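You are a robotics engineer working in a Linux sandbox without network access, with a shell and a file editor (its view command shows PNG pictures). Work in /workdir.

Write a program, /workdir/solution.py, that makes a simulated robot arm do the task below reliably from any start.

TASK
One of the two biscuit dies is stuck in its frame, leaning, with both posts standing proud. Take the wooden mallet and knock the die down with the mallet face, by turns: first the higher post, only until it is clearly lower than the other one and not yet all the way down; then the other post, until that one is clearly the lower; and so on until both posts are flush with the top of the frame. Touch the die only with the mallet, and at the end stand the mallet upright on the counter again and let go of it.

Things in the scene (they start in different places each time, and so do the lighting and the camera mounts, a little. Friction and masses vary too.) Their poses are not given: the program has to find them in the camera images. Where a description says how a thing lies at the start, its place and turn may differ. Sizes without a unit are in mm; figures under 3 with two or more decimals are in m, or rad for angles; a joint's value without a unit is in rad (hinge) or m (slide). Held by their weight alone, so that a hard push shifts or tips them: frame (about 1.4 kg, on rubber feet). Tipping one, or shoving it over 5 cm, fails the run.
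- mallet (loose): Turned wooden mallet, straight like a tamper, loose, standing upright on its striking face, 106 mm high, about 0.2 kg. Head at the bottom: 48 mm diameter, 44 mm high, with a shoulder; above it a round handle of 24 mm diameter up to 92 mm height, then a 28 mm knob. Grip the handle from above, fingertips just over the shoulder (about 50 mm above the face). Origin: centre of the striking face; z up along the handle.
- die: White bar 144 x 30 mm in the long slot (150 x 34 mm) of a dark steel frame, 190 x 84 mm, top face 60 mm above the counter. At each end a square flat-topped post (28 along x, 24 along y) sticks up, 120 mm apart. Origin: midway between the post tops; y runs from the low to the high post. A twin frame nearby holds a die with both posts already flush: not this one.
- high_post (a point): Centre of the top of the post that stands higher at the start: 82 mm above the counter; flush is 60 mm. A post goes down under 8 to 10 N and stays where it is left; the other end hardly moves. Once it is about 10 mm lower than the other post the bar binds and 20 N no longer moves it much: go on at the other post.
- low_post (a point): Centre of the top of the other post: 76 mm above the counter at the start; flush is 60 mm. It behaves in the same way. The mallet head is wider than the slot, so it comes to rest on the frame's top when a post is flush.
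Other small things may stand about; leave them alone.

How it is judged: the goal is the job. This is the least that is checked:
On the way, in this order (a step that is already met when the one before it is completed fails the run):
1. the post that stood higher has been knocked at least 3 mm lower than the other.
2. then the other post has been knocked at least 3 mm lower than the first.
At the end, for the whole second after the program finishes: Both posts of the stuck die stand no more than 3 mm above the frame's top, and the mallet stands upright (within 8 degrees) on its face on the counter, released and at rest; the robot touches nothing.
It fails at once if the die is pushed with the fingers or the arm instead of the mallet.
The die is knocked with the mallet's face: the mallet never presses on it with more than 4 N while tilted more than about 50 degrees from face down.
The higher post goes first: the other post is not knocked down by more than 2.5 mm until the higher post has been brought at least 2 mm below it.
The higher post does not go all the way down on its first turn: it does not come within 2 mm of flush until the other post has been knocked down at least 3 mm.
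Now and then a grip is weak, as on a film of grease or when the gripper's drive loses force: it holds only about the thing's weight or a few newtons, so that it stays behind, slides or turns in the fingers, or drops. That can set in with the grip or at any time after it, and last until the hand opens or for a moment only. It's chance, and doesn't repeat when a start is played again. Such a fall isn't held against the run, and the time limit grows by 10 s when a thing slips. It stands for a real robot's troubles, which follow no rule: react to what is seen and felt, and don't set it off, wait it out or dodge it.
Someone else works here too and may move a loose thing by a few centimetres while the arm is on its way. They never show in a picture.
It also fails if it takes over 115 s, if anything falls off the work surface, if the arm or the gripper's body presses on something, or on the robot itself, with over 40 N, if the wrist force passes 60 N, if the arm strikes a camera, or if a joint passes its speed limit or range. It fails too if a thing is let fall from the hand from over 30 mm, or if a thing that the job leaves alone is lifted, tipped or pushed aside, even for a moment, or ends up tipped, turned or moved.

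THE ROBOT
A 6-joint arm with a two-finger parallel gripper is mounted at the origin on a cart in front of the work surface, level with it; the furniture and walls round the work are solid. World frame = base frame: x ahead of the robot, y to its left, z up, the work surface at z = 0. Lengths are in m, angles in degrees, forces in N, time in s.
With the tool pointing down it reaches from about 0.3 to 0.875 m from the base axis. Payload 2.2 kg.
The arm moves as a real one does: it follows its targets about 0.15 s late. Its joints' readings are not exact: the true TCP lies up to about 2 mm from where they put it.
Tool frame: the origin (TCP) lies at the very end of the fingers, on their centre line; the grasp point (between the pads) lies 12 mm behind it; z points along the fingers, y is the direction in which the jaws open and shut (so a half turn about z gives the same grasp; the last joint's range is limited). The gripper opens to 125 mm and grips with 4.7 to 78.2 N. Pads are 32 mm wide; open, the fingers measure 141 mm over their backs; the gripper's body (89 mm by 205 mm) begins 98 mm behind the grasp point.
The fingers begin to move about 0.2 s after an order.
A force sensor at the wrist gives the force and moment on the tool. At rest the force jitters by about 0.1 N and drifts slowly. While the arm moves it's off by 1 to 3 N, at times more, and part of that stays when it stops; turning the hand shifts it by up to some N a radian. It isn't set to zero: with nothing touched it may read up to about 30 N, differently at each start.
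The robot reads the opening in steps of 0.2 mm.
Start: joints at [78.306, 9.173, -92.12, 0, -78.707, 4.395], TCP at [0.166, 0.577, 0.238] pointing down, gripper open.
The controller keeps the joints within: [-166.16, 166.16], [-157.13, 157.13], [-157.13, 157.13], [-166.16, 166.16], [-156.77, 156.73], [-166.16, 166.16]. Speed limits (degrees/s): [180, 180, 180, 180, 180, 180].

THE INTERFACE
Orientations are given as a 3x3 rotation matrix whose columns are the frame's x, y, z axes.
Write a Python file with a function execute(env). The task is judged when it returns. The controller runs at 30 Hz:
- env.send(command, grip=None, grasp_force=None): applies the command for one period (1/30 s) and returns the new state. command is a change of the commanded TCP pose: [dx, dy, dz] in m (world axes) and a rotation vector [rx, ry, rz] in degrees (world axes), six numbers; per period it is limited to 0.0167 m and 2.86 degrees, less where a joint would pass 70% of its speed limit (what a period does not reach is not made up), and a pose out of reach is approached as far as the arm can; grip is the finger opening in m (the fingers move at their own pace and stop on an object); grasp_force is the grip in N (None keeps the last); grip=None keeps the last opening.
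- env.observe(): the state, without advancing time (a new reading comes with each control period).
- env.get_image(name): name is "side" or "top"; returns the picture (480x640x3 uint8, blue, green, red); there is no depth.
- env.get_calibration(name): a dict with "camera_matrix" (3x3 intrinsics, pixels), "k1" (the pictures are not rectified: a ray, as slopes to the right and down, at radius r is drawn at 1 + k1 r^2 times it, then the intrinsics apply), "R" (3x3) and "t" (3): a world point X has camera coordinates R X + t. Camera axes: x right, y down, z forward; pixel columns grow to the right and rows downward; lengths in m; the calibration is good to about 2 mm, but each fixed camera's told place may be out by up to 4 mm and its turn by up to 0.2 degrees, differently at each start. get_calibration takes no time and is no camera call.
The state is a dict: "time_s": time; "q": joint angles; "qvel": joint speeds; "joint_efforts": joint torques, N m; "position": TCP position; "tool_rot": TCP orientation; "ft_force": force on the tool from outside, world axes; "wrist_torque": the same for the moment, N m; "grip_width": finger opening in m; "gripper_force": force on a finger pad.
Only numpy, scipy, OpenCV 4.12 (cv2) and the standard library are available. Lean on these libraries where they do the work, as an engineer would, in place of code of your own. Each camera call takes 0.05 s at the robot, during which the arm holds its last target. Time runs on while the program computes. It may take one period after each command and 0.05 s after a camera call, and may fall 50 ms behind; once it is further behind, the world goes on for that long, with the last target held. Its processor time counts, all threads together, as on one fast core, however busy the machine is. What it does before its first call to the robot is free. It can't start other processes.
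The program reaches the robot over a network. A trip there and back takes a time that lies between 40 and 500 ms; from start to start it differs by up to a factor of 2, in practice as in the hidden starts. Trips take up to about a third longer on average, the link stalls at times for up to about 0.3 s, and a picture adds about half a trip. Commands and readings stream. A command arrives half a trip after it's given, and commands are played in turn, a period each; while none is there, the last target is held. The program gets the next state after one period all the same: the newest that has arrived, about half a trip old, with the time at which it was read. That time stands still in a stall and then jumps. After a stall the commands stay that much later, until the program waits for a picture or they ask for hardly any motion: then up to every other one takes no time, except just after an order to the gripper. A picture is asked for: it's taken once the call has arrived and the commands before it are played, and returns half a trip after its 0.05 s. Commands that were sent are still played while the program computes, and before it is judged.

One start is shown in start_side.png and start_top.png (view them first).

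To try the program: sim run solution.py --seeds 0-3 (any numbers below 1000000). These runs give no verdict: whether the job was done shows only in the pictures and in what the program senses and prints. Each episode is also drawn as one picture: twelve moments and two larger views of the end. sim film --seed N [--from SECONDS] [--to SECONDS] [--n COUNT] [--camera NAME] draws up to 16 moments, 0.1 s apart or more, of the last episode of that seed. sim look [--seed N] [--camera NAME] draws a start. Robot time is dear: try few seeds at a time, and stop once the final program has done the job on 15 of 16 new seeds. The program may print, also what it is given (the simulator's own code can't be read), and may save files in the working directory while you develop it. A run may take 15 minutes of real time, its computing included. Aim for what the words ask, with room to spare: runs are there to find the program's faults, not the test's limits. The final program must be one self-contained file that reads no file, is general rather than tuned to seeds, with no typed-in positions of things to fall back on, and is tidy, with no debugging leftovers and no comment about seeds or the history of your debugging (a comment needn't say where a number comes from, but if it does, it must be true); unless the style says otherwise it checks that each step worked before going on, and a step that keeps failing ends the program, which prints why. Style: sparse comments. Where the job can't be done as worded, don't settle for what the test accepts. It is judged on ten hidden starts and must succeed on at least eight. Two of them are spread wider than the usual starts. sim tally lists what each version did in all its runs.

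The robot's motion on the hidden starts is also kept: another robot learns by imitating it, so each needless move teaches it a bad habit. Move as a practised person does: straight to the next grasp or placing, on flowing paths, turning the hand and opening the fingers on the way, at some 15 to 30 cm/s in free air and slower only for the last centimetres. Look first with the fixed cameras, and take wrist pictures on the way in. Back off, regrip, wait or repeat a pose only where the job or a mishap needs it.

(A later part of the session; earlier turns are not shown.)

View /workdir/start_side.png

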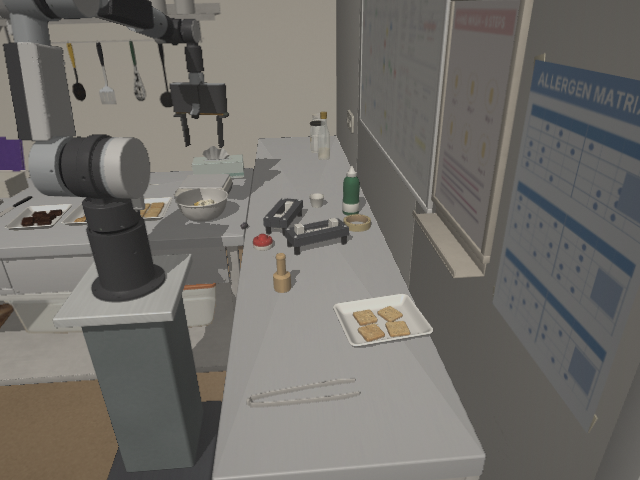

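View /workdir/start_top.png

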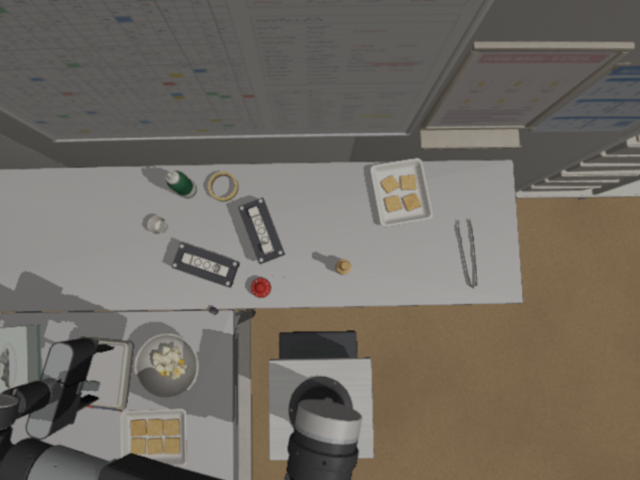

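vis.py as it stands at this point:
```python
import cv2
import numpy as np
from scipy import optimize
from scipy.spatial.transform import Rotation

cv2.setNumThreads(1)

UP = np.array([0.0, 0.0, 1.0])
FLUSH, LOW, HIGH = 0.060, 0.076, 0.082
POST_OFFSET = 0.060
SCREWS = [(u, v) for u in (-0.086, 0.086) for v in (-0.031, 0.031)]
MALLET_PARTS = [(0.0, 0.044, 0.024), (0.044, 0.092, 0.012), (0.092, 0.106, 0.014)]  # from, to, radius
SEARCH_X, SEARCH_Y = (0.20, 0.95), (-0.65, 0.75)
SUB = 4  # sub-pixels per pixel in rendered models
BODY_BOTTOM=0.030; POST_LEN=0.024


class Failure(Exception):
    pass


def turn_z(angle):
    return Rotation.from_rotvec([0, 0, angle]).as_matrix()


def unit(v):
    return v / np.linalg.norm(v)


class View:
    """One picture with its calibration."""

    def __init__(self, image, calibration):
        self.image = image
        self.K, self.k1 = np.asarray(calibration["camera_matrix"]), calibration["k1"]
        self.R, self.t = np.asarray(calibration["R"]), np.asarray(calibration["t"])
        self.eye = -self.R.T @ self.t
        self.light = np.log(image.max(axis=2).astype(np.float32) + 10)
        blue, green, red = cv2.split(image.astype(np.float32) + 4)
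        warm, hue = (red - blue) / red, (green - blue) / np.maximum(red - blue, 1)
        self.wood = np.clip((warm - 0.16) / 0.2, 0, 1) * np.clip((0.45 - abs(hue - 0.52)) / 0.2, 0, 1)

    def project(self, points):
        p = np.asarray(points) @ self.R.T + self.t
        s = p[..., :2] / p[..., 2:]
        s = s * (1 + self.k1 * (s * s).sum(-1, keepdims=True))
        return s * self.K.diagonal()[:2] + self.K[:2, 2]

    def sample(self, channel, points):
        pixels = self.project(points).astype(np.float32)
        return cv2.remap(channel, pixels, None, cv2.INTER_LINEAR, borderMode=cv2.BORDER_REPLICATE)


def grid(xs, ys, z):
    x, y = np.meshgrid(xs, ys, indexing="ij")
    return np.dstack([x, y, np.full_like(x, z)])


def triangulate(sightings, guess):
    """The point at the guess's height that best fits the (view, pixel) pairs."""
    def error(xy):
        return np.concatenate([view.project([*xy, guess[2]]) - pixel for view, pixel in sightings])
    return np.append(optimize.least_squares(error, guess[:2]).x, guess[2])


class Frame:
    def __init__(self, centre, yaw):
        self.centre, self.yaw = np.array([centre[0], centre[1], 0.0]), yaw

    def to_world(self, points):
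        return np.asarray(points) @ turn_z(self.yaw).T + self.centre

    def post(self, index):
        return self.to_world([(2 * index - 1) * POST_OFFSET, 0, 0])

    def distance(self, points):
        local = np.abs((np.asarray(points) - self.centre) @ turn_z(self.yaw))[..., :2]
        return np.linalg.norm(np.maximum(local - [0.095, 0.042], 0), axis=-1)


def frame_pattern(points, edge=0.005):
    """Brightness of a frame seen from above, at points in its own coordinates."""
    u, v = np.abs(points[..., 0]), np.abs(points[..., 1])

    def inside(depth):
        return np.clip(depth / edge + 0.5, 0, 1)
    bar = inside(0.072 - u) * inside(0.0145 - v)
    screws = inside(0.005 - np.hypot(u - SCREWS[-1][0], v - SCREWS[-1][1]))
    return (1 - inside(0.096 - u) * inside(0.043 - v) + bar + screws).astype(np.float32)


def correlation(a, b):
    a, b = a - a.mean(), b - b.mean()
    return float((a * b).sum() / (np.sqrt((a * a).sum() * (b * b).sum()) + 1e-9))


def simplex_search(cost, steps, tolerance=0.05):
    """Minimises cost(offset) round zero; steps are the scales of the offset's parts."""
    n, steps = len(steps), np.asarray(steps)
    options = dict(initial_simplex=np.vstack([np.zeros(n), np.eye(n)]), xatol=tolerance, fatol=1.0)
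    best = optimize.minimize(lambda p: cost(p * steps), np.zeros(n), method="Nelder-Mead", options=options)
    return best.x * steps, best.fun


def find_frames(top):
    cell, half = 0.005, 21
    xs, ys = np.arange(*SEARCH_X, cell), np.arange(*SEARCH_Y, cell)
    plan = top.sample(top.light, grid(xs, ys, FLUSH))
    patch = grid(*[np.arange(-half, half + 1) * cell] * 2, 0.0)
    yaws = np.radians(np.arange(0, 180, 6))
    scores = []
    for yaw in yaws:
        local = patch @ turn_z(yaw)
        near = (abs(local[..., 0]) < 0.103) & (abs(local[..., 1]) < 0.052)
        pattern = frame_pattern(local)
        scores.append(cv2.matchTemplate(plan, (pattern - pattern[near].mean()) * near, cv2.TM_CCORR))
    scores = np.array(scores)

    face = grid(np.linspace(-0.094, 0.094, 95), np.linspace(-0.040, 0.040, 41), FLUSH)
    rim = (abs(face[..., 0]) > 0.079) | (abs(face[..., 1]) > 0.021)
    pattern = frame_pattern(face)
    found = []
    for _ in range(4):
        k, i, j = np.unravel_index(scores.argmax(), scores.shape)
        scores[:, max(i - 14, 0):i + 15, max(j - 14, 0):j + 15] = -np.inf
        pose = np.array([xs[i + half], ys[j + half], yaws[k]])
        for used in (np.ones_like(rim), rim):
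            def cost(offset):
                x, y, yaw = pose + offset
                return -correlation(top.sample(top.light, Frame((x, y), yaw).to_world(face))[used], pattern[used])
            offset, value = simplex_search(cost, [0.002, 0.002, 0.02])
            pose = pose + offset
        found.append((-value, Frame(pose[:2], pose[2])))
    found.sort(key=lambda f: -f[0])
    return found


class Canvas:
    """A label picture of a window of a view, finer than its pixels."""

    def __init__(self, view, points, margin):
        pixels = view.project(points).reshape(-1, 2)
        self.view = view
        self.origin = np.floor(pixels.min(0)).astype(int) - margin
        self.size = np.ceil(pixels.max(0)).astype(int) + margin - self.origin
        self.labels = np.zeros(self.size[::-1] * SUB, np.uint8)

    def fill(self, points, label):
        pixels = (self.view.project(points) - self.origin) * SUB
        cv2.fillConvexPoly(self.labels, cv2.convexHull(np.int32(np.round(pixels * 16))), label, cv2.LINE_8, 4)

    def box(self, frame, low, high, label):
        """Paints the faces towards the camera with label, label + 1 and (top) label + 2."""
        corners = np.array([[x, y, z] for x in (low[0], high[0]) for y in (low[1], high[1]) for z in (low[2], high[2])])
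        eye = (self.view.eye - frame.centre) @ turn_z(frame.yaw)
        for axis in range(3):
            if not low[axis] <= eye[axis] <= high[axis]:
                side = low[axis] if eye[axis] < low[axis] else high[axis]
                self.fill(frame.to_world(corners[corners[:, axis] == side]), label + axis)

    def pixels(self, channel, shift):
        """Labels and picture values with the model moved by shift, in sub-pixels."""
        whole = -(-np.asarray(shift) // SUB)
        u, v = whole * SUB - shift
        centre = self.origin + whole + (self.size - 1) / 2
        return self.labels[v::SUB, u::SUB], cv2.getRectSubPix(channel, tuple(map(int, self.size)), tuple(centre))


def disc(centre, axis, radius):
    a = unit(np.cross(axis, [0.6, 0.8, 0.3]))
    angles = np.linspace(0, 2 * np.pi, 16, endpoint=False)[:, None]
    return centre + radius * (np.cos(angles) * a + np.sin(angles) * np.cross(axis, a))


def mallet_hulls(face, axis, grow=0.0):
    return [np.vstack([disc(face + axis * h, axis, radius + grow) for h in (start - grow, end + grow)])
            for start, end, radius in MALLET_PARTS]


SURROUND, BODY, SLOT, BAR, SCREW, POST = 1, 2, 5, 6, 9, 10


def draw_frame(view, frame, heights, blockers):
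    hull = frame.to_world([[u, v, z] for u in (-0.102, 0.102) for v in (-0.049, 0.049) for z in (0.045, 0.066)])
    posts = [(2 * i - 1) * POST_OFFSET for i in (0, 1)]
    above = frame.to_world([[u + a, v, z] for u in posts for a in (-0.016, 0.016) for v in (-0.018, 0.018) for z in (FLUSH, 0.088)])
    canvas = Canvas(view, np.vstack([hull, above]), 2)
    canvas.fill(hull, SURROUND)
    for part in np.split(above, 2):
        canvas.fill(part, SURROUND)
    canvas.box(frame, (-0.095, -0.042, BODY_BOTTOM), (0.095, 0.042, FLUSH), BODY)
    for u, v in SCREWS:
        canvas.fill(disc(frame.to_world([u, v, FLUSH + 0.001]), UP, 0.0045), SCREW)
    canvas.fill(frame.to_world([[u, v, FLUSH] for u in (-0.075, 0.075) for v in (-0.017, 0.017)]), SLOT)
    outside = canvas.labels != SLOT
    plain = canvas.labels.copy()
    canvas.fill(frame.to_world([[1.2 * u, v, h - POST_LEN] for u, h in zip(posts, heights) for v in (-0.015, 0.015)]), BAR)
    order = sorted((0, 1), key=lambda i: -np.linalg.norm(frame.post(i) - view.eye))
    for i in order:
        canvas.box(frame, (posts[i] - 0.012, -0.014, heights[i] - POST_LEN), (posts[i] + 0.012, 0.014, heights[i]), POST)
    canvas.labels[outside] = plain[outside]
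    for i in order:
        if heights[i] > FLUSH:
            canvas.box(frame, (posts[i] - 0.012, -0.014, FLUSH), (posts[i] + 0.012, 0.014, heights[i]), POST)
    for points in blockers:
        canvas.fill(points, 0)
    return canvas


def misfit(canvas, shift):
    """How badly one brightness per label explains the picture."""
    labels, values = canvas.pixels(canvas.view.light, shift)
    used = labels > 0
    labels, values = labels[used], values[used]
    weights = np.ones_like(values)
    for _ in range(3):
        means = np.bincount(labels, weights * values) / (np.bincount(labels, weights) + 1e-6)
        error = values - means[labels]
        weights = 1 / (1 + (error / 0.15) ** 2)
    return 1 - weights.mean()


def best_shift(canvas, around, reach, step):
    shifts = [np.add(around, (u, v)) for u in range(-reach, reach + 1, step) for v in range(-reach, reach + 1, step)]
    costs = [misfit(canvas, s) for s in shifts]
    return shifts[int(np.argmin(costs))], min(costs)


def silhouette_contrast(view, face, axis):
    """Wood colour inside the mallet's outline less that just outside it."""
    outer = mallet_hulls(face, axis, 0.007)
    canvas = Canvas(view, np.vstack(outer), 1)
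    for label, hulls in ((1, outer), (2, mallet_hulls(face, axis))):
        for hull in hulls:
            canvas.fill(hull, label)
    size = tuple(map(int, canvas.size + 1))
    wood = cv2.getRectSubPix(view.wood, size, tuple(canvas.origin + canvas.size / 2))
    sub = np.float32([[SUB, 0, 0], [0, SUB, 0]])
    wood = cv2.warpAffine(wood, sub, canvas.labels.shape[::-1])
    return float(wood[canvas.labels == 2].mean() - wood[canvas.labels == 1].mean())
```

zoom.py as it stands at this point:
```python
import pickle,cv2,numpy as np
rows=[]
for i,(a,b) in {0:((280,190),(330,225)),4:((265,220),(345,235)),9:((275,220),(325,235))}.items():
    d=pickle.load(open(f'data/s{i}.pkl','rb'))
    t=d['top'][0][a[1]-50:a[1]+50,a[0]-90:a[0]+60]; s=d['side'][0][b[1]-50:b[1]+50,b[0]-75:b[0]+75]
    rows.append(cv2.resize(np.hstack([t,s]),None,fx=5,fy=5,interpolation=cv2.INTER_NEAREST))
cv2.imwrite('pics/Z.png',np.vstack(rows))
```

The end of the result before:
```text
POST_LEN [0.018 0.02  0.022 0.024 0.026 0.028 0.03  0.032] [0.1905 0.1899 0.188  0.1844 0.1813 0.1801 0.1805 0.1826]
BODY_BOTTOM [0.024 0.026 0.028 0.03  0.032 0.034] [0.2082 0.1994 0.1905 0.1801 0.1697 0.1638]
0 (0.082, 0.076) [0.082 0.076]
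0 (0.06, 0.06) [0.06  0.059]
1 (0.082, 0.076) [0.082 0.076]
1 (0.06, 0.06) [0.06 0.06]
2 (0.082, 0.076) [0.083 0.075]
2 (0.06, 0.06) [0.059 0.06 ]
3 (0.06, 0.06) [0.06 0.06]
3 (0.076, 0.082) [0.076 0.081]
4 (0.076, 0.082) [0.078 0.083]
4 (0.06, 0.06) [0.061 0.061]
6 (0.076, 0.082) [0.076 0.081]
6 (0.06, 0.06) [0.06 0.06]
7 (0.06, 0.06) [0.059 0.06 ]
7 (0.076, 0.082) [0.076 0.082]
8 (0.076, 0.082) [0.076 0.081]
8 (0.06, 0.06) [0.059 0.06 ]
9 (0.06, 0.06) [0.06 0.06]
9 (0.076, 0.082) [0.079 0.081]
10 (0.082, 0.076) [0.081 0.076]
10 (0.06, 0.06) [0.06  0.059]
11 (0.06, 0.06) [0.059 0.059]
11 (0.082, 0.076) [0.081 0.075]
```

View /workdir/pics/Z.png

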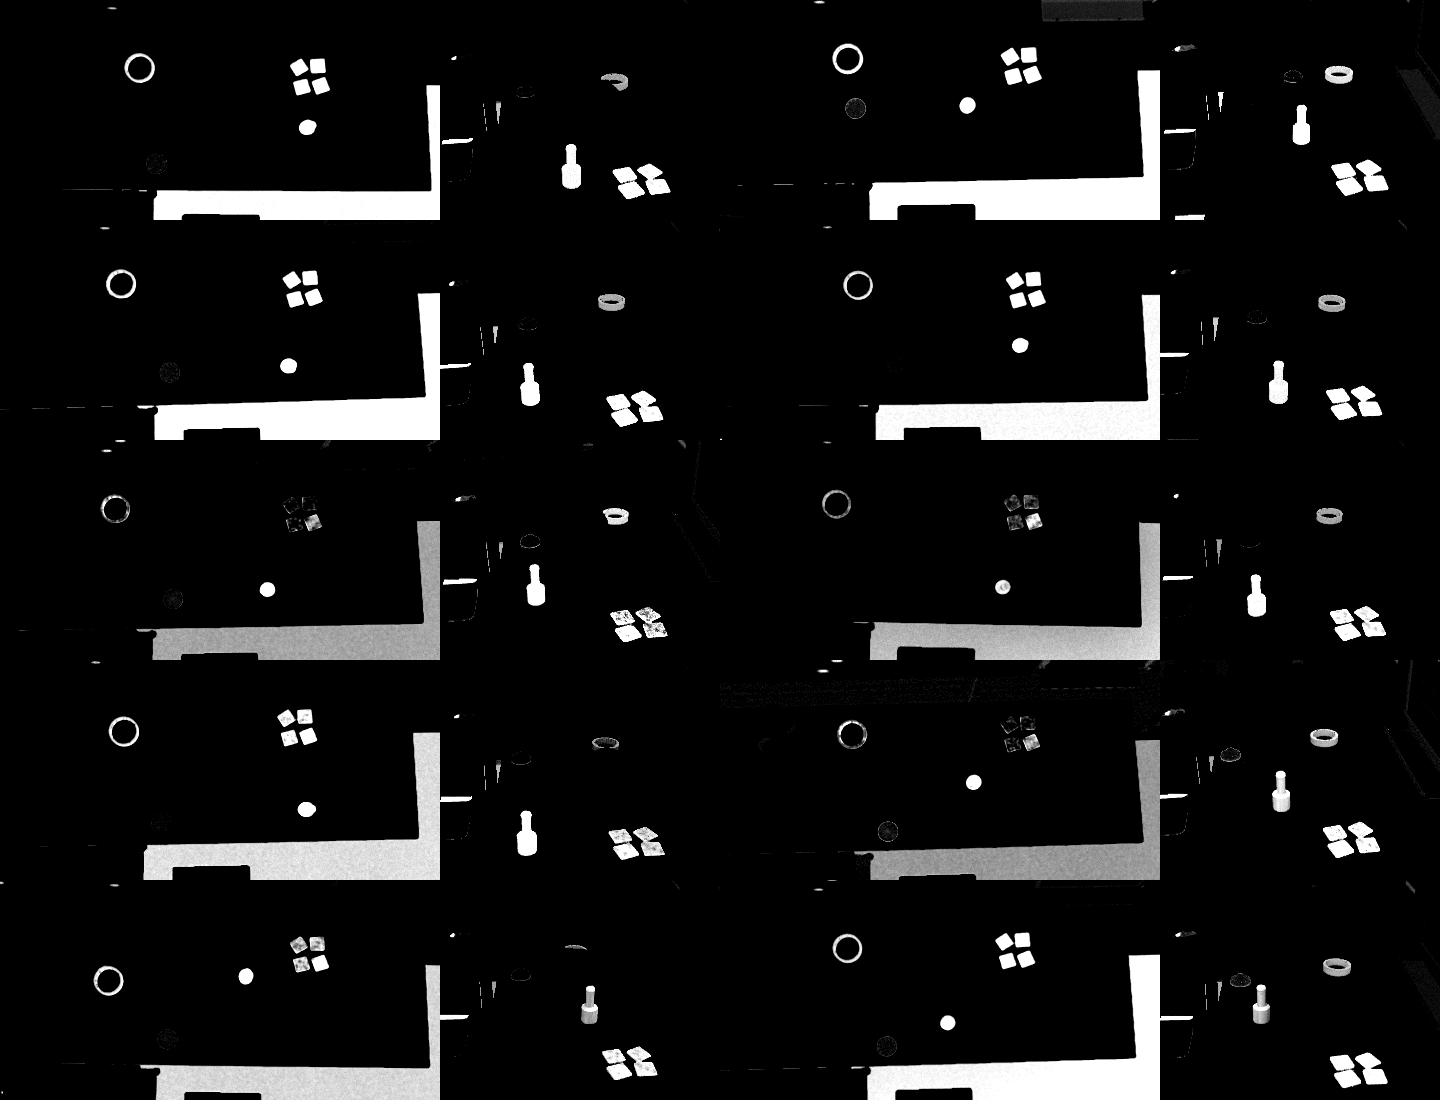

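```bash
cd /workdir; python3 - <<'E'
s=open('vis.py').read()
s=s.replace("BODY_BOTTOM=0.030; POST_LEN=0.024","BODY_BOTTOM, POST_LEN = 0.035, 0.028")
s=s.replace("""        blue, green, red = cv2.split(image.astype(np.float32) + 4)
""","""        colour = image.astype(np.float32) + 4
        counter = self.sample(colour, grid(np.linspace(0.4, 0.7, 20), np.linspace(-0.4, 0.5, 40), 0.0))
        blue, green, red = cv2.split(colour / np.median(counter, axis=(0, 1)))
""")
s=s.replace("(warm - 0.16) / 0.2","(warm - 0.14) / 0.2")
s+='''

def survey(top, side):
    F=find_frames(top); fr=[F[0][1]]
    for _,f in F[1:]:
        if np.linalg.norm(f.centre-fr[0].centre)>0.07: fr.append(f); break
    out=[]
    for f in fr:
        c=draw_frame(side,f,(.07,.07),[]); c.labels[(c.labels>=POST)|(c.labels==BAR)|(c.labels==SLOT)]=0
        s,_=best_shift(c,(0,0),20,4); res=[]
        for h in [(FLUSH,FLUSH),(HIGH,LOW),(LOW,HIGH)]:
            c=draw_frame(side,f,h,[]); s2,e=best_shift(c,s,4,2); s2,e=best_shift(c,s2,1,1); res.append((e,s2,h))
        e,s2,h=min(res[1:],key=lambda r:r[0]); p=f.centre+UP*FLUSH
        g=Frame(triangulate([(top,top.project(p)),(side,side.project(p)+s2/SUB)],p),f.yaw)
        out.append((e-res[0][0],g,h))
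    out.sort(key=lambda o:o[0])
    xs, ys = np.arange(*SEARCH_X, .004), np.arange(*SEARCH_Y, .004)
    sc=cv2.blur(top.sample(top.wood,grid(xs,ys,.04)),(9,9))*sum(side.sample(side.wood,grid(xs,ys,z)) for z in (.01,.03,.06,.08,.1))
    i,j=np.unravel_index(sc.argmax(),sc.shape); p=np.array([xs[i],ys[j],0]); S=[]
    for v in (top,side):
        o,e=simplex_search(lambda o:-silhouette_contrast(v,p+[*o,0],UP),[.004,.004]); S.append((v,v.project(p+[*o,.03]))); print(p+[*o,0],e)
    m=triangulate(S,p+UP*.03)*[1,1,0]
    return out[0][1],out[0][2],m
'''
open('vis.py','w').write(s)
E
cat > e1_tail.py <<'E'
import pickle,time
def execute(env):
    top,side=[View(env.get_image(n),env.get_calibration(n)) for n in ('top','side')]
    f,h,m=survey(top,side); print(f.centre,f.yaw,h,m)
    s=env.observe(); P=s['position'].copy(); R=s['tool_rot'].copy(); L=[]; I=[]
    def go(p,T,R1=None,grip=None,force=None,lin=False,stop=None):
        nonlocal P,R,s
        n=int(T*30); p0=P.copy(); rv=Rotation.from_matrix(R1@R.T).as_rotvec() if R1 is not None else np.zeros(3); u0=0
        for k in range(1,n+1):
            t=k/n; u=t if lin else t*t*(3-2*t)
            q=p0+(p-p0)*u; s=env.send([*(q-P),*np.degrees(rv*(u-u0))],grip,force); P=q; u0=u
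            L.append(dict(s,cmd=P.copy()))
            if stop and stop(): break
        if R1 is not None: R=R1
    Rd=np.array([[1.,0,0],[0,-1,0],[0,0,-1]])
    go(m+UP*.14,3.5,Rd,.07); go(P,.7)
    off=s['position']-P; print('off',off, s['tool_rot'].round(4), s['q'])
    I.append([env.get_image(n) for n in ('top','side')])
    go(m+UP*.05-off,1.2); go(P,.5); print(s['position']-P)
    go(P,1.5,None,0.,40); print(s['grip_width'],s['gripper_force'])
    I.append([env.get_image(n) for n in ('top','side')])
    go(P+UP*.1,1); hi=int(h[1]>h[0])
    for idx,z in ((hi,.069),(1-hi,.055),(hi,.055)):
        go(f.post(idx)+UP*.15-off,1.5); go(P,.7); off=s['position']-P; print('off',off); F0=s['ft_force'].copy()
        go(f.post(idx)+UP*(.05+z)-off,(.1-z)/.01,lin=True,stop=lambda:s['ft_force'][2]-F0[2]>22); go(P,.6)
        I.append([env.get_image(n) for n in ('top','side')])
        go(f.post(idx)+UP*.15-off,.7)
    go(m+UP*.15-off,1.5); go(m+UP*.05-off,1.5); go(P,.5); go(P,1,None,.07); go(P+UP*.1,1)
    pickle.dump((L,I),open('/workdir/e1.pkl','wb'))
E
cat vis.py e1_tail.py > e1.py; sim run e1.py --seeds 0; python3 -c "import matplotlib; print(matplotlib.__version__)"
```

```text
seed 0: ran (43.46 s, 0.28 s of it while the program computed)
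  peaks (forces smoothed over 0.04 s; joint_speed as a share of its limit): {'wrist_N': 1.65, 'joint_speed': 0.32}
  printed:
    [ 0.63959375 -0.30282812  0.        ] -0.6263774037361145
    [ 0.62937988 -0.30030811  0.        ] -0.37240368127822876
    [0.64115162 0.08557819 0.        ] 1.8153436214585519 (0.082, 0.076) [ 0.63283873 -0.30108075  0.        ]
    off [0.00192052 0.0053772  0.00588892] [[ 0.9999  0.0013  0.0104]
     [ 0.0013 -1.     -0.0017]
     [ 0.0104  0.0017 -0.9999]] [-21.28751359  25.77483987 -81.76418458   0.13335149 -71.87055818
     -21.40210485]
    [0.00223279 0.00477697 0.00631204]
    0.000394 0.0
    off [0.00196673 0.00374486 0.00561768]
    off [0.00202326 0.00431297 0.00562588]
    off [0.00178516 0.00533484 0.00560442]
seed 0 drawn, picture: /workdir/pics/film_15_0.png
1 run
Traceback (most recent call last):
  File "<string>", line 1, in <module>
    import matplotlib; print(matplotlib.__version__)
    ^^^^^^^^^^^^^^^^^
ModuleNotFoundError: No module named 'matplotlib'
```

View /workdir/pics/film_15_0.png

```bash
cd /workdir; python3 - <<'E'
import pickle,numpy as np
np.set_printoptions(suppress=True,precision=1,linewidth=200)
L,I=pickle.load(open('e1.pkl','rb'))
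for k in list(range(0,30,3))+list(range(30,260,6)):
    s=L[k]; print(k,round(s['time_s'],3),s['cmd']*1e3,(s['position']-s['cmd'])*1e3,s['ft_force'],round(s['grip_width']*1e3,1),s['gripper_force'],np.round(s['tool_rot'][:2,2]*1e3,1))
E
```

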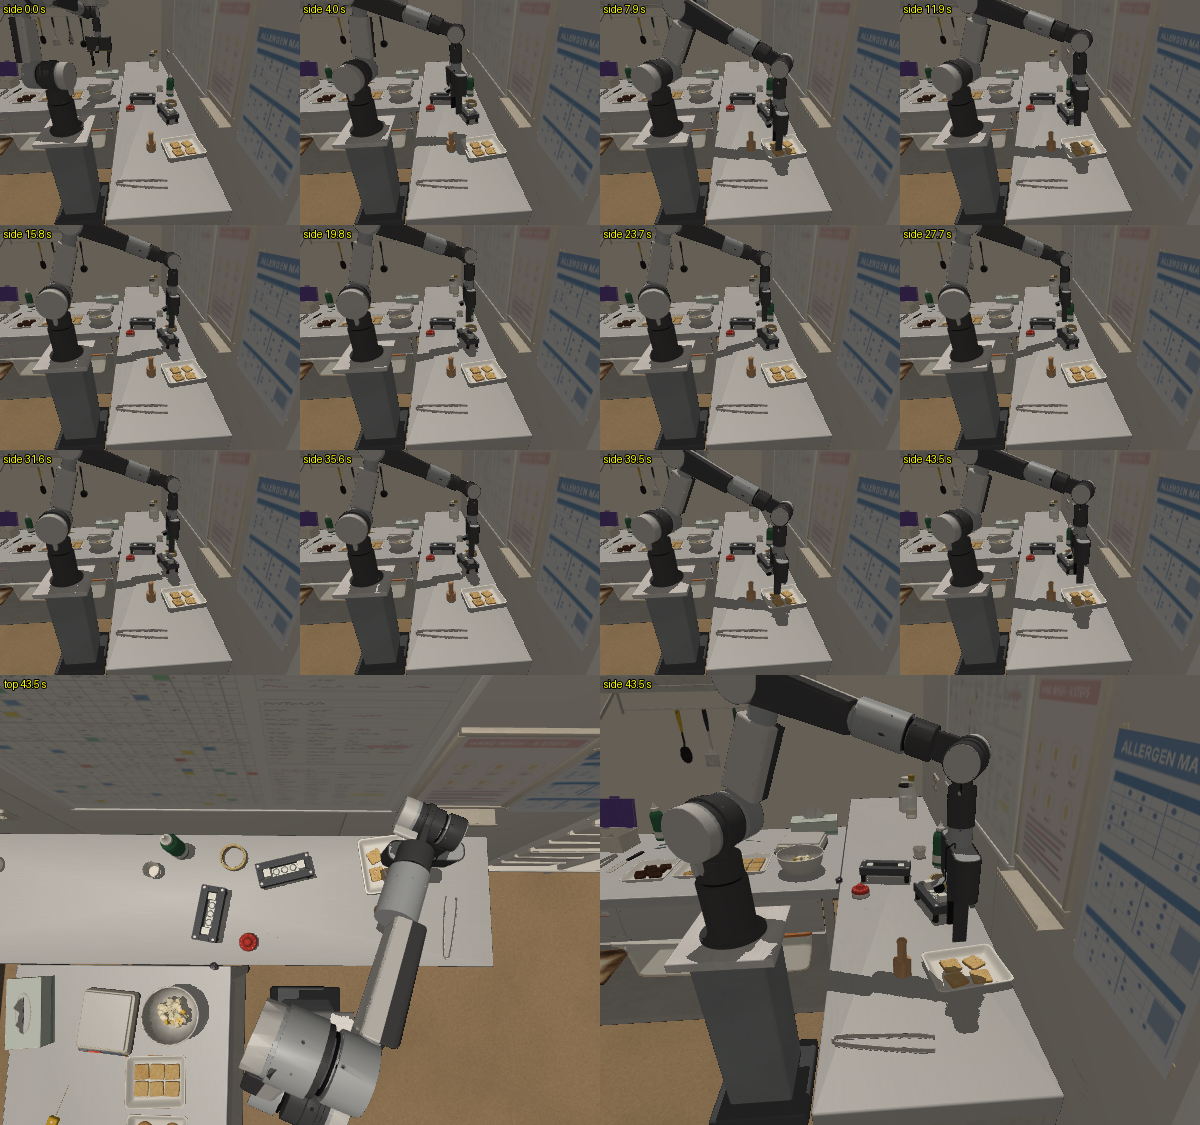

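```text
0 1.075 [164.5 571.5 232.8] [-0.1  0.2  0. ] [  3.7   7.2 -12.2] 125.1 0.0 [-4.3 -9.4]
3 1.175 [166.3 568.  232.5] [-2.   3.7  0.4] [  3.9   7.  -12.4] 125.1 0.0 [-4.4 -9.4]
6 1.25 [170.3 560.6 231.7] [-6.  11.1  1.2] [  3.8   7.2 -12.4] 125.1 0.0 [-4.3 -9.4]
9 1.375 [176.3 549.5 230.5] [-12.   22.2   2.4] [  4.    7.3 -12.4] 125.1 0.0 [-4.3 -9.3]
12 1.45 [184.1 534.9 228.9] [-19.8  36.8   4.4] [  3.5   7.1 -12.7] 125.1 0.0 [-4.3 -8.5]
15 1.55 [193.6 517.1 227.1] [-27.2  53.2   8.4] [  3.4   8.4 -11.7] 117.4 0.0 [-2.7 -4.8]
18 1.65 [204.8 496.3 224.8] [-33.9  68.   11.2] [  3.8   8.7 -11.2] 93.0 0.0 [-1.4 -2.3]
21 1.767 [217.4 472.8 222.3] [-39.   79.1  13.1] [  3.4   9.4 -12.9] 72.5 0.0 [-0.6 -1.1]
24 1.883 [231.4 446.8 219.6] [-44.3  90.5  15.1] [  5.1   6.8 -12.2] 70.1 0.0 [ 0.5 -1. ]
27 1.95 [246.5 418.6 216.6] [-55.4 111.8  17.3] [  4.6   8.7 -12.5] 70.1 0.0 [0.6 1.6]
30 2.083 [262.7 388.4 213.4] [-58.8 117.9  17.9] [  3.7   7.7 -12.3] 69.9 0.0 [0.6 0.8]
36 2.283 [297.9 323.  206.4] [-68.2 136.   20.4] [  5.8   8.8 -11.4] 69.9 0.0 [1.3 2. ]
42 2.45 [335.7 252.5 198.9] [-80.7 159.7  23.3] [  5.    8.4 -12.7] 69.9 0.0 [2.5 2.8]
48 2.667 [375.2 178.9 191.1] [-82.9 164.7  24.2] [  6.    6.8 -12.5] 69.9 0.0 [4.3 3.8]
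54 2.875 [415.3 104.2 183.1] [-84.  167.4  24.6] [  7.1   5.2 -12.1] 69.9 0.0 [6.3 4.2]
60 3.025 [455.   30.3 175.3] [-94.3 187.   26.7] [ 6.7  3.9 -9.4] 69.9 0.0 [7.8 4. ]
66 3.25 [493.2 -40.9 167.7] [-88.6 174.1  24.8] [  7.6   4.5 -11.9] 69.9 0.0 [8.5 2.2]
72 3.467 [ 528.8 -107.3  160.6] [-81.6 160.   23.1] [  8.3   4.2 -12.3] 69.9 0.0 [8.6 0.2]
78 3.675 [ 560.9 -167.   154.3] [-74.1 144.7  21.4] [  7.3   2.6 -12.2] 69.9 0.0 [ 8.1 -1.3]
84 3.875 [ 588.3 -218.1  148.8] [-65.9 128.4  19.3] [ 10.5   3.9 -11.4] 69.9 0.0 [ 7.4 -1.8]
90 4.058 [ 610.1 -258.7  144.5] [-57.8 112.5  17.2] [  9.7   1.5 -10.4] 69.9 0.0 [ 6.8 -1.9]
96 4.283 [ 625.1 -286.7  141.5] [-40.2  80.4  13.1] [  9.7   1.6 -11.8] 69.9 0.0 [ 9.  -2.8]
102 4.483 [ 632.3 -300.1  140.1] [-25.3  51.5   9.3] [  9.6   1.8 -13.2] 69.9 0.0 [ 8.4 -2.8]
108 4.675 [ 632.8 -301.1  140. ] [-10.6  23.4   5.7] [  9.8  -0.4 -12.4] 69.9 0.0 [ 8.1 -2.8]
114 4.883 [ 632.8 -301.1  140. ] [-1.1  7.3  4.6] [ 10.1   0.1 -11.9] 69.9 0.0 [ 8.7 -2. ]
120 5.075 [ 632.8 -301.1  140. ] [1.5 5.5 5.6] [  9.6   1.  -12.5] 69.9 0.0 [10.  -1.6]
126 6.133 [ 632.8 -301.1  139.8] [1.9 4.8 5.8] [  9.4   1.1 -12.2] 69.9 0.0 [10.2 -1.4]
132 6.333 [ 632.6 -301.6  130.5] [ 2.1  5.4 15.1] [  9.5   1.  -12.3] 69.9 0.0 [10.2 -1.4]
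138 6.517 [ 632.3 -302.7  111.5] [ 2.5  6.4 34. ] [  9.3   0.9 -12.1] 69.9 0.0 [10.2 -1.4]
144 6.733 [ 631.8 -304.    88.1] [ 4.   6.7 49.9] [  9.5   0.7 -11.1] 69.9 0.0 [12.5 -2.4]
150 6.9 [ 631.3 -305.3   65.5] [ 2.8  7.7 57. ] [  8.8   1.1 -10.6] 69.9 0.0 [ 9.5 -1.2]
156 7.117 [ 631.  -306.2   49.1] [ 2.7  7.3 49.6] [  9.1   1.8 -11.4] 69.9 0.0 [ 9.7 -1.4]
162 7.333 [ 630.9 -306.5   44.1] [ 2.2  6.2 29.8] [  9.9   0.8 -12.4] 69.9 0.0 [ 9.4 -1.3]
168 7.517 [ 630.9 -306.5   44.1] [ 1.8  5.3 13.9] [  9.7   1.2 -12.5] 69.9 0.0 [ 9.3 -1.3]
174 7.733 [ 630.9 -306.5   44.1] [1.8 4.9 6.2] [  9.5   1.5 -12.3] 69.9 0.0 [ 9.8 -1.3]
180 7.925 [ 630.9 -306.5   44.1] [2.4 4.7 6.3] [  9.6   1.5 -11.9] 69.9 0.0 [11.1 -1.9]
186 8.125 [ 630.9 -306.5   44.1] [2.1 4.8 5.9] [  9.4   1.3 -12.1] 69.9 0.0 [10.6 -1.6]
192 8.275 [ 630.9 -306.5   44.1] [2.  4.8 5.7] [  9.8   1.3 -12.1] 69.9 0.0 [10.3 -1.6]
198 8.517 [ 630.9 -306.5   44.1] [2.  4.9 5.6] [  9.5   1.2 -12.2] 17.5 0.0 [10.2 -1.5]
204 8.717 [ 630.9 -306.5   44.1] [2.  4.9 5.6] [  9.6   1.1 -12. ] 0.4 0.0 [10.3 -1.5]
210 8.933 [ 630.9 -306.5   44.1] [2.  4.9 5.6] [  9.4   1.2 -12.1] 0.4 0.0 [10.2 -1.5]
216 9.133 [ 630.9 -306.5   44.1] [2.  4.9 5.6] [  9.6   1.2 -12. ] 0.4 0.0 [10.3 -1.5]
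222 10.25 [ 630.9 -306.5   44.4] [2.  4.8 5.3] [  9.4   1.1 -11.9] 0.4 0.0 [10.2 -1.5]
228 10.417 [ 630.9 -306.5   57.9] [ 2.   4.9 -8.2] [  9.5   1.1 -11.9] 0.4 0.0 [10.3 -1.5]
234 10.642 [ 630.9 -306.5   84.2] [  1.9   4.8 -34.4] [  9.8   0.8 -12.3] 0.4 0.0 [10.3 -1.5]
240 10.85 [ 630.9 -306.5  113.6] [ -0.2   5.5 -52.9] [  8.8   0.3 -13.8] 0.4 0.0 [6.2 0.3]
246 11.042 [ 630.9 -306.5  136.7] [  2.    4.6 -49.1] [ 10.2   0.5 -11.8] 0.4 0.0 [10.8 -1.6]
252 11.217 [ 631.  -306.   144.1] [  2.2   4.1 -30.8] [  8.5   2.  -13.3] 0.4 0.0 [11.4 -1.8]
258 11.433 [ 632.4 -285.1  144.1] [  0.9 -16.8  -4.6] [  9.7   0.5 -12.8] 0.4 0.0 [11.7 -1.9]
```

```bash
cd /workdir; python3 - <<'E'
s=open('vis.py').read()
a=s.index("    i,j=np.unravel_index(sc.argmax()")
s=s[:a]+'''    C=[]
    for _ in range(8):
        i,j=np.unravel_index(sc.argmax(),sc.shape); p=np.array([xs[i],ys[j],0]); S=[]; E=[]; sc[max(i-10,0):i+11,max(j-10,0):j+11]=0
        for v in (top,side):
            o,e=simplex_search(lambda o:-silhouette_contrast(v,p+[*o,0],UP),[.004,.004]); S.append((v,v.project(p+[*o,.03]))); E.append((-e,o))
        C.append((round(E[1][0],2),round(E[0][0],2),triangulate(S,p+UP*.03)*[1,1,0],(E[0][1]-E[1][1]).round(4)))
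    C.sort(key=lambda c:-c[0]-c[1]); print(C[:2]); m=C[0][2]
    return out[0][1],out[0][2],m
'''
open('vis.py','w').write(s)
E
cat > t3.py <<'E'
from vis import *
import pickle,time
for i in [0,1,2,3,4,6,7,8,9,10,11]:
    d=pickle.load(open(f'data/s{i}.pkl','rb')); t=time.time()
    survey(*[View(d[n][0],d[n+'_cal']) for n in ('top','side')]); print(time.time()-t)
E
python3 t3.py
sed -i "s/P=s\['position'\].copy(); R=s\['tool_rot'\].copy()/P=np.array([.166,.577,.238]); R=turn_z(np.radians(78.306-4.395))@np.diag([1.,-1,-1])/" e1_tail.py
cat vis.py e1_tail.py > e1.py; sim run e1.py --seeds 0
```

```text
[(np.float64(0.37), np.float64(0.63), array([ 0.63256098, -0.30148819,  0.        ]), array([ 0.011 , -0.0034])), (np.float64(0.32), np.float64(0.57), array([ 0.70173662, -0.29523976,  0.        ]), array([ 0.0022, -0.0014]))]
0.789623498916626
[(np.float64(0.42), np.float64(0.65), array([ 0.5445505, -0.0934465,  0.       ]), array([-0.0048,  0.007 ])), (np.float64(0.38), np.float64(0.65), array([ 0.6349983 , -0.30147946,  0.        ]), array([-0.0005,  0.0087]))]
0.7828490734100342
[(np.float64(0.4), np.float64(0.64), array([ 0.63608898, -0.29962255,  0.        ]), array([ 0.0062, -0.0047])), (np.float64(0.4), np.float64(0.63), array([ 0.63728664, -0.26193675,  0.        ]), array([-0.0006,  0.0588]))]
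0.7617764472961426
[(np.float64(0.36), np.float64(0.64), array([ 0.63389114, -0.30466948,  0.        ]), array([ 0.0066, -0.0032])), (np.float64(0.36), np.float64(0.64), array([ 0.63393328, -0.30473976,  0.        ]), array([ 0.0063, -0.0032]))]
0.778390645980835
[(np.float64(0.35), np.float64(0.63), array([ 0.63300639, -0.30050826,  0.        ]), array([ 0.0033, -0.003 ])), (np.float64(0.34), np.float64(0.62), array([ 0.63285464, -0.30044643,  0.        ]), array([ 0.0029, -0.003 ]))]
0.764855146408081
[(np.float64(0.39), np.float64(0.62), array([ 0.63585491, -0.30190212,  0.        ]), array([ 0.0031, -0.0061])), (np.float64(0.33), np.float64(0.49), array([ 0.7071205, -0.2597547,  0.       ]), array([-0.0103,  0.0602]))]
0.7710213661193848
[(np.float64(0.32), np.float64(0.63), array([ 0.63307588, -0.29953454,  0.        ]), array([ 0.0105, -0.0043])), (np.float64(0.26), np.float64(0.6), array([ 0.70375109, -0.25311826,  0.        ]), array([-0.0043,  0.0588]))]
0.8567202091217041
[(np.float64(0.27), np.float64(0.61), array([ 0.63575766, -0.30485694,  0.        ]), array([0.0016, 0.0016])), (np.float64(0.27), np.float64(0.61), array([ 0.63576478, -0.30497027,  0.        ]), array([0.0019, 0.0028]))]
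0.7165427207946777
[(np.float64(0.32), np.float64(0.62), array([ 0.6330324 , -0.29938328,  0.        ]), array([ 0.0133, -0.0039])), (np.float64(0.28), np.float64(0.57), array([ 0.70309247, -0.25475535,  0.        ]), array([-0.0017,  0.0611]))]
0.771416425704956
[(np.float64(0.3), np.float64(0.64), array([ 0.63331925, -0.29839684,  0.        ]), array([ 0.0052, -0.0039])), (np.float64(0.27), np.float64(0.61), array([ 0.70398006, -0.25615775,  0.        ]), array([-0.0088,  0.0604]))]
0.8017444610595703
[(np.float64(0.3), np.float64(0.63), array([ 0.63233549, -0.30123398,  0.        ]), array([-0.0021, -0.0074])), (np.float64(0.3), np.float64(0.63), array([ 0.63343208, -0.26312628,  0.        ]), array([-0.0092,  0.0583]))]
0.7763662338256836
seed 0: ran (44.2 s, 0.83 s of it while the program computed)
  peaks (forces smoothed over 0.04 s; joint_speed as a share of its limit): {'wrist_N': 1.42, 'joint_speed': 0.32}
  printed:
    [(np.float64(0.37), np.float64(0.63), array([ 0.63283873, -0.30108075,  0.        ]), array([ 0.0102, -0.0025])), (np.float64(0.37), np.float64(0.62), array([ 0.63354105, -0.26201797,  0.        ]), array([0.0038, 0.0618]))]
    [0.64115162 0.08557819 0.        ] 1.8153436214585519 (0.082, 0.076) [ 0.63283873 -0.30108075  0.        ]
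    off [1.41647196e-04 9.30845280e-05 7.39144117e-04] [[ 1.e+00  7.e-04  2.e-04]
     [ 7.e-04 -1.e+00  0.e+00]
     [ 2.e-04 -0.e+00 -1.e+00]] [-2.16749924e+01  2.66230526e+01 -8.12053102e+01  4.54857835e-03
     -7.21618887e+01 -2.17138968e+01]
    [ 0.00018883 -0.00068776  0.00109147]
    0.000394 0.0
    off [ 0.00028644 -0.00131621  0.00044921]
    off [ 0.00032369 -0.00086276  0.00045777]
    off [1.21725165e-04 2.81743997e-05 4.93177970e-04]
seed 0 drawn, picture: /workdir/pics/film_16_0.png
1 run
```

```bash
cd /workdir; python3 - <<'E'
s=open('vis.py').read()
a=s.index("    xs, ys = np.arange(*SEARCH_X, .004)")
s=s[:a]+'''    xs, ys = np.arange(*SEARCH_X, .005), np.arange(*SEARCH_Y, .005)
    plan=top.sample(top.wood,grid(xs,ys,.04))
    st=cv2.blur(plan,(7,7))-cv2.blur(plan,(17,17))
    ss=0
    for z,r in ((.01,.034),(.03,.034),(.07,.022),(.085,.022),(.1,.024)):
        ss=ss+side.sample(side.wood,grid(xs,ys,z))-.5*(side.sample(side.wood,grid(xs+r,ys,z))+side.sample(side.wood,grid(xs-r,ys,z)))
    sc=np.maximum(st,0)*np.maximum(ss,0)
    C=[]
    for _ in range(3):
        i,j=np.unravel_index(sc.argmax(),sc.shape); p=np.array([xs[i],ys[j],0]); S=[]; E=[]; c0=sc[i,j]; sc[max(i-10,0):i+11,max(j-10,0):j+11]=0
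        for v in (top,side):
            o,e=simplex_search(lambda o:-silhouette_contrast(v,p+[*o,0],UP),[.004,.004]); S.append((v,v.project(p+[*o,.03]))); E.append((-e,o))
        C.append((round(float(E[1][0]),2),round(float(E[0][0]),2),triangulate(S,p+UP*.03).round(4)*[1,1,0],(E[0][1]-E[1][1]).round(4),round(float(c0),2)))
    C.sort(key=lambda c:-c[0]-c[1]); print(C[:2]); m=C[0][2]
    return out[0][1],out[0][2],m
'''
open('vis.py','w').write(s)
E
python3 t3.py
```

```text
[(0.37, 0.63, array([ 0.633, -0.302,  0.   ]), array([ 0.0104, -0.0023]), 1.08), (0.32, 0.57, array([ 0.7016, -0.2954,  0.    ]), array([ 0.0001, -0.0012]), 1.08)]
0.4339885711669922
[(0.42, 0.65, array([ 0.5444, -0.0933,  0.    ]), array([-0.0045,  0.0075]), 1.78), (0.38, 0.65, array([ 0.635 , -0.3015,  0.    ]), array([-0.0006,  0.0087]), 1.29)]
0.43553614616394043
[(0.4, 0.64, array([ 0.6359, -0.3001,  0.    ]), array([ 0.0075, -0.005 ]), 1.38), (0.3, 0.68, array([ 0.4225, -0.2073,  0.    ]), array([ 0.0031, -0.0046]), 1.32)]
0.41322970390319824
[(0.36, 0.64, array([ 0.6342, -0.3051,  0.    ]), array([ 0.0068, -0.0023]), 1.08), (0.32, 0.58, array([ 0.7031, -0.2983,  0.    ]), array([-0.0034, -0.0024]), 1.01)]
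0.40584659576416016
[(0.34, 0.63, array([ 0.6331, -0.3005,  0.    ]), array([ 0.0024, -0.003 ]), 1.2), (0.27, 0.49, array([ 0.7011, -0.294 ,  0.    ]), array([-0.0027,  0.0004]), 0.67)]
0.4175887107849121
[(0.39, 0.62, array([ 0.6362, -0.3019,  0.    ]), array([ 0.0032, -0.0078]), 1.21), (0.29, 0.42, array([ 0.4295, -0.2035,  0.    ]), array([-0.0022, -0.0089]), 0.89)]
0.41855406761169434
[(0.32, 0.63, array([ 0.6331, -0.2996,  0.    ]), array([ 0.0106, -0.0045]), 1.05), (0.26, 0.56, array([ 0.7017, -0.293 ,  0.    ]), array([ 0.0025, -0.004 ]), 0.87)]
0.4348771572113037
[(0.27, 0.61, array([ 0.6351, -0.3044,  0.    ]), array([0.0015, 0.0023]), 1.04), (0.22, 0.51, array([ 0.7027, -0.2988,  0.    ]), array([-0.0053,  0.0056]), 0.74)]
0.4130067825317383
[(0.32, 0.63, array([ 0.6328, -0.2994,  0.    ]), array([ 0.0135, -0.004 ]), 1.0), (0.29, 0.53, array([ 0.7018, -0.2919,  0.    ]), array([ 0.0055, -0.0043]), 0.84)]
0.40288400650024414
[(0.3, 0.64, array([ 0.6334, -0.2992,  0.    ]), array([ 0.006 , -0.0036]), 1.01), (0.27, 0.61, array([ 0.7037, -0.2558,  0.    ]), array([-0.0103,  0.0613]), 0.77)]
0.4675636291503906
[(0.3, 0.63, array([ 0.6327, -0.3015,  0.    ]), array([-0.0028, -0.0065]), 1.15), (0.25, 0.67, array([ 0.5022, -0.0794,  0.    ]), array([-0.0046, -0.0059]), 1.04)]
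0.4323461055755615
```

```bash
cd /workdir; cat > t4.py <<'E'
from vis import *
import pickle
T=[]
for i,p in ((1,(0.5444,-0.0933)),(2,(0.4225,-0.2073)),(11,(.5022,-.0794))):
    d=pickle.load(open(f'data/s{i}.pkl','rb')); row=[]
    for n in ('top','side'):
        v=View(d[n][0],d[n+'_cal']); u=v.project([*p,.05]).astype(int)
        for im in (v.image,cv2.cvtColor((v.wood*255).astype(np.uint8),8)):
            c=cv2.resize(im[u[1]-30:u[1]+30,u[0]-25:u[0]+25],None,fx=6,fy=6,interpolation=0)
            for h in mallet_hulls(np.array([*p,0]),UP): cv2.polylines(c,[cv2.convexHull(np.int32((v.project(h)-u+[25.5,30.5])*6))],True,(0,0,255))
            row.append(c)
        print(v.wood.dtype, silhouette_contrast(v,np.array([*p,0]),UP))
    T.append(np.hstack(row))
cv2.imwrite('pics/Z.png',np.vstack(T))
E
python3 t4.py
```

View /workdir/pics/Z.png

```text
float32 0.617399275302887
float32 0.38352712988853455
float32 0.6640152335166931
float32 0.29708966612815857
float32 0.6305427551269531
float32 0.23493258655071259
```

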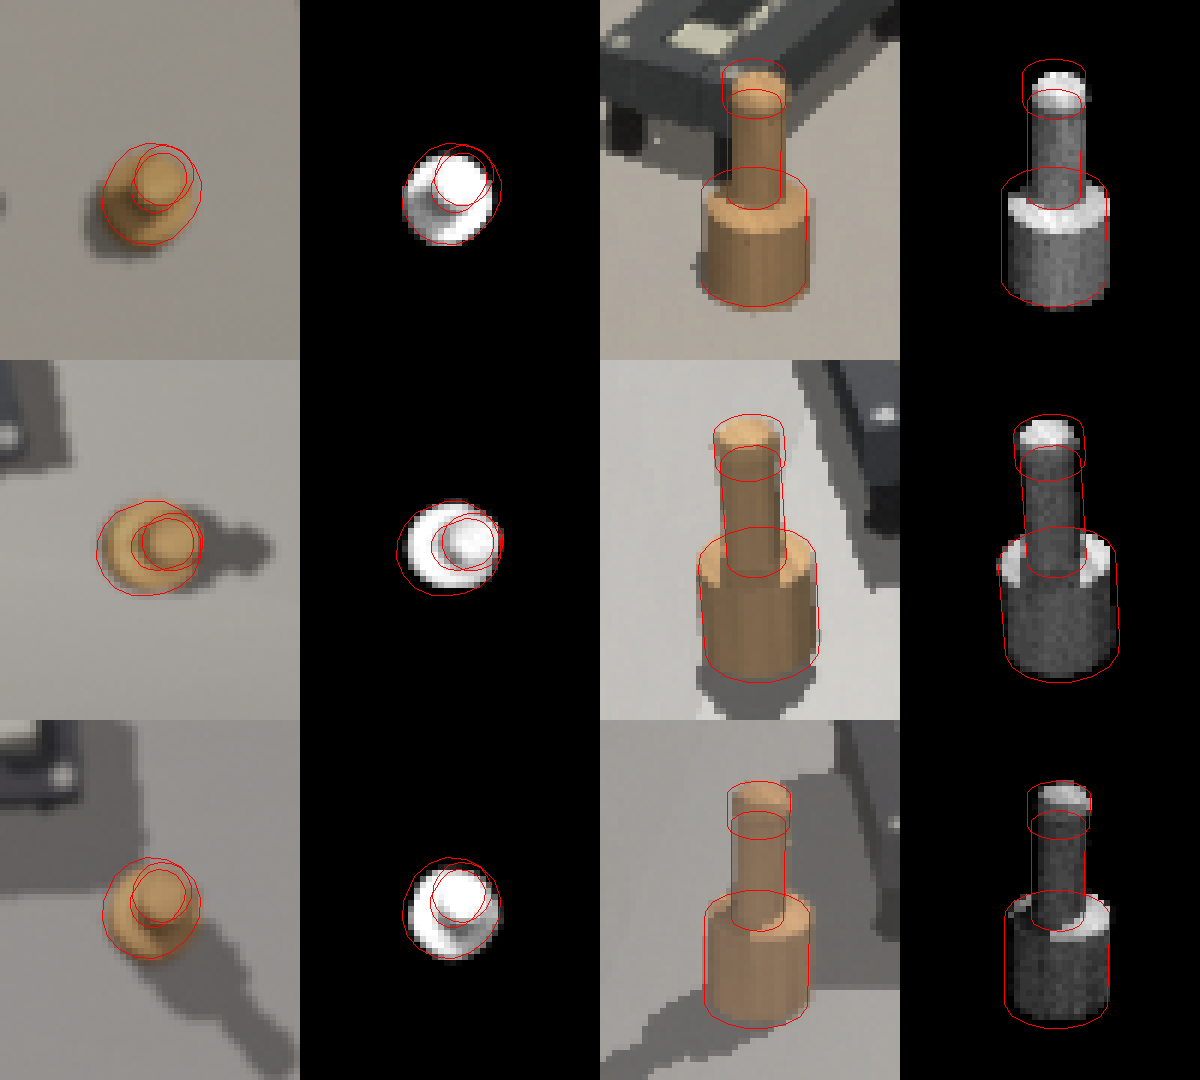

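```bash
cd /workdir; sed -i 's/np.maximum(red - blue, 1)/np.maximum(red - blue, 0.01)/; s/(warm - 0.14) \/ 0.2/(warm - 0.12) \/ 0.14/' vis.py; python3 t3.py
```

```text
[(0.9, 0.84, array([ 0.505 , -0.2554,  0.    ]), array([ 0.004 , -0.0011]), 3.56), (0.47, 0.64, array([ 0.6335, -0.3036,  0.    ]), array([0.0096, 0.0032]), 1.25)]
0.44072842597961426
[(0.91, 0.89, array([ 0.5442, -0.0932,  0.    ]), array([-0.0052,  0.0089]), 3.65), (0.48, 0.66, array([ 0.635 , -0.3027,  0.    ]), array([-0.0002,  0.0115]), 1.42)]
0.3933529853820801
[(0.9, 0.88, array([ 0.4226, -0.2084,  0.    ]), array([ 0.0031, -0.0037]), 3.63), (0.49, 0.66, array([ 0.6353, -0.3014,  0.    ]), array([ 0.0064, -0.0021]), 1.65)]
0.39899539947509766
[(0.88, 0.84, array([ 0.4903, -0.2466,  0.    ]), array([-0.0015, -0.0012]), 3.61), (0.46, 0.66, array([ 0.6348, -0.3084,  0.    ]), array([0.0052, 0.003 ]), 1.41)]
0.3915560245513916
[(0.87, 0.87, array([ 0.4228, -0.1466,  0.    ]), array([ 0.0019, -0.0034]), 3.68), (0.37, 0.53, array([ 0.6331, -0.3057,  0.    ]), array([0.0026, 0.0054]), 1.05)]
0.404677152633667
[(0.9, 0.84, array([ 0.4286, -0.2037,  0.    ]), array([-0.002 , -0.0063]), 3.66), (0.47, 0.55, array([ 0.636 , -0.3035,  0.    ]), array([ 0.0037, -0.0039]), 1.31)]
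0.42534828186035156
[(0.89, 0.85, array([ 0.4079, -0.2845,  0.    ]), array([ 0.0043, -0.0021]), 3.58), (0.44, 0.65, array([ 0.6326, -0.3014,  0.    ]), array([ 0.0118, -0.0006]), 1.28)]
0.44382739067077637
[(0.79, 0.87, array([ 0.5136, -0.1146,  0.    ]), array([-0.002 ,  0.0048]), 3.53), (0.45, 0.61, array([ 0.6346, -0.3062,  0.    ]), array([0.0019, 0.0063]), 1.31)]
0.37685394287109375
[(0.84, 0.86, array([ 0.591 , -0.0628,  0.    ]), array([ 0.0088, -0.0028]), 3.61), (0.46, 0.64, array([ 0.6329, -0.3013,  0.    ]), array([0.0124, 0.0005]), 1.23)]
0.3948488235473633
[(0.69, 0.87, array([ 0.4382, -0.0396,  0.    ]), array([ 0.0023, -0.0066]), 3.4), (0.47, 0.65, array([ 0.6324, -0.2997,  0.    ]), array([ 0.0067, -0.0015]), 1.37)]
0.43946051597595215
[(0.89, 0.88, array([ 0.5016, -0.0799,  0.    ]), array([-0.0046, -0.0066]), 3.65), (0.47, 0.64, array([ 0.6317, -0.303 ,  0.    ]), array([-0.0015, -0.003 ]), 1.29)]
0.4409940242767334
```

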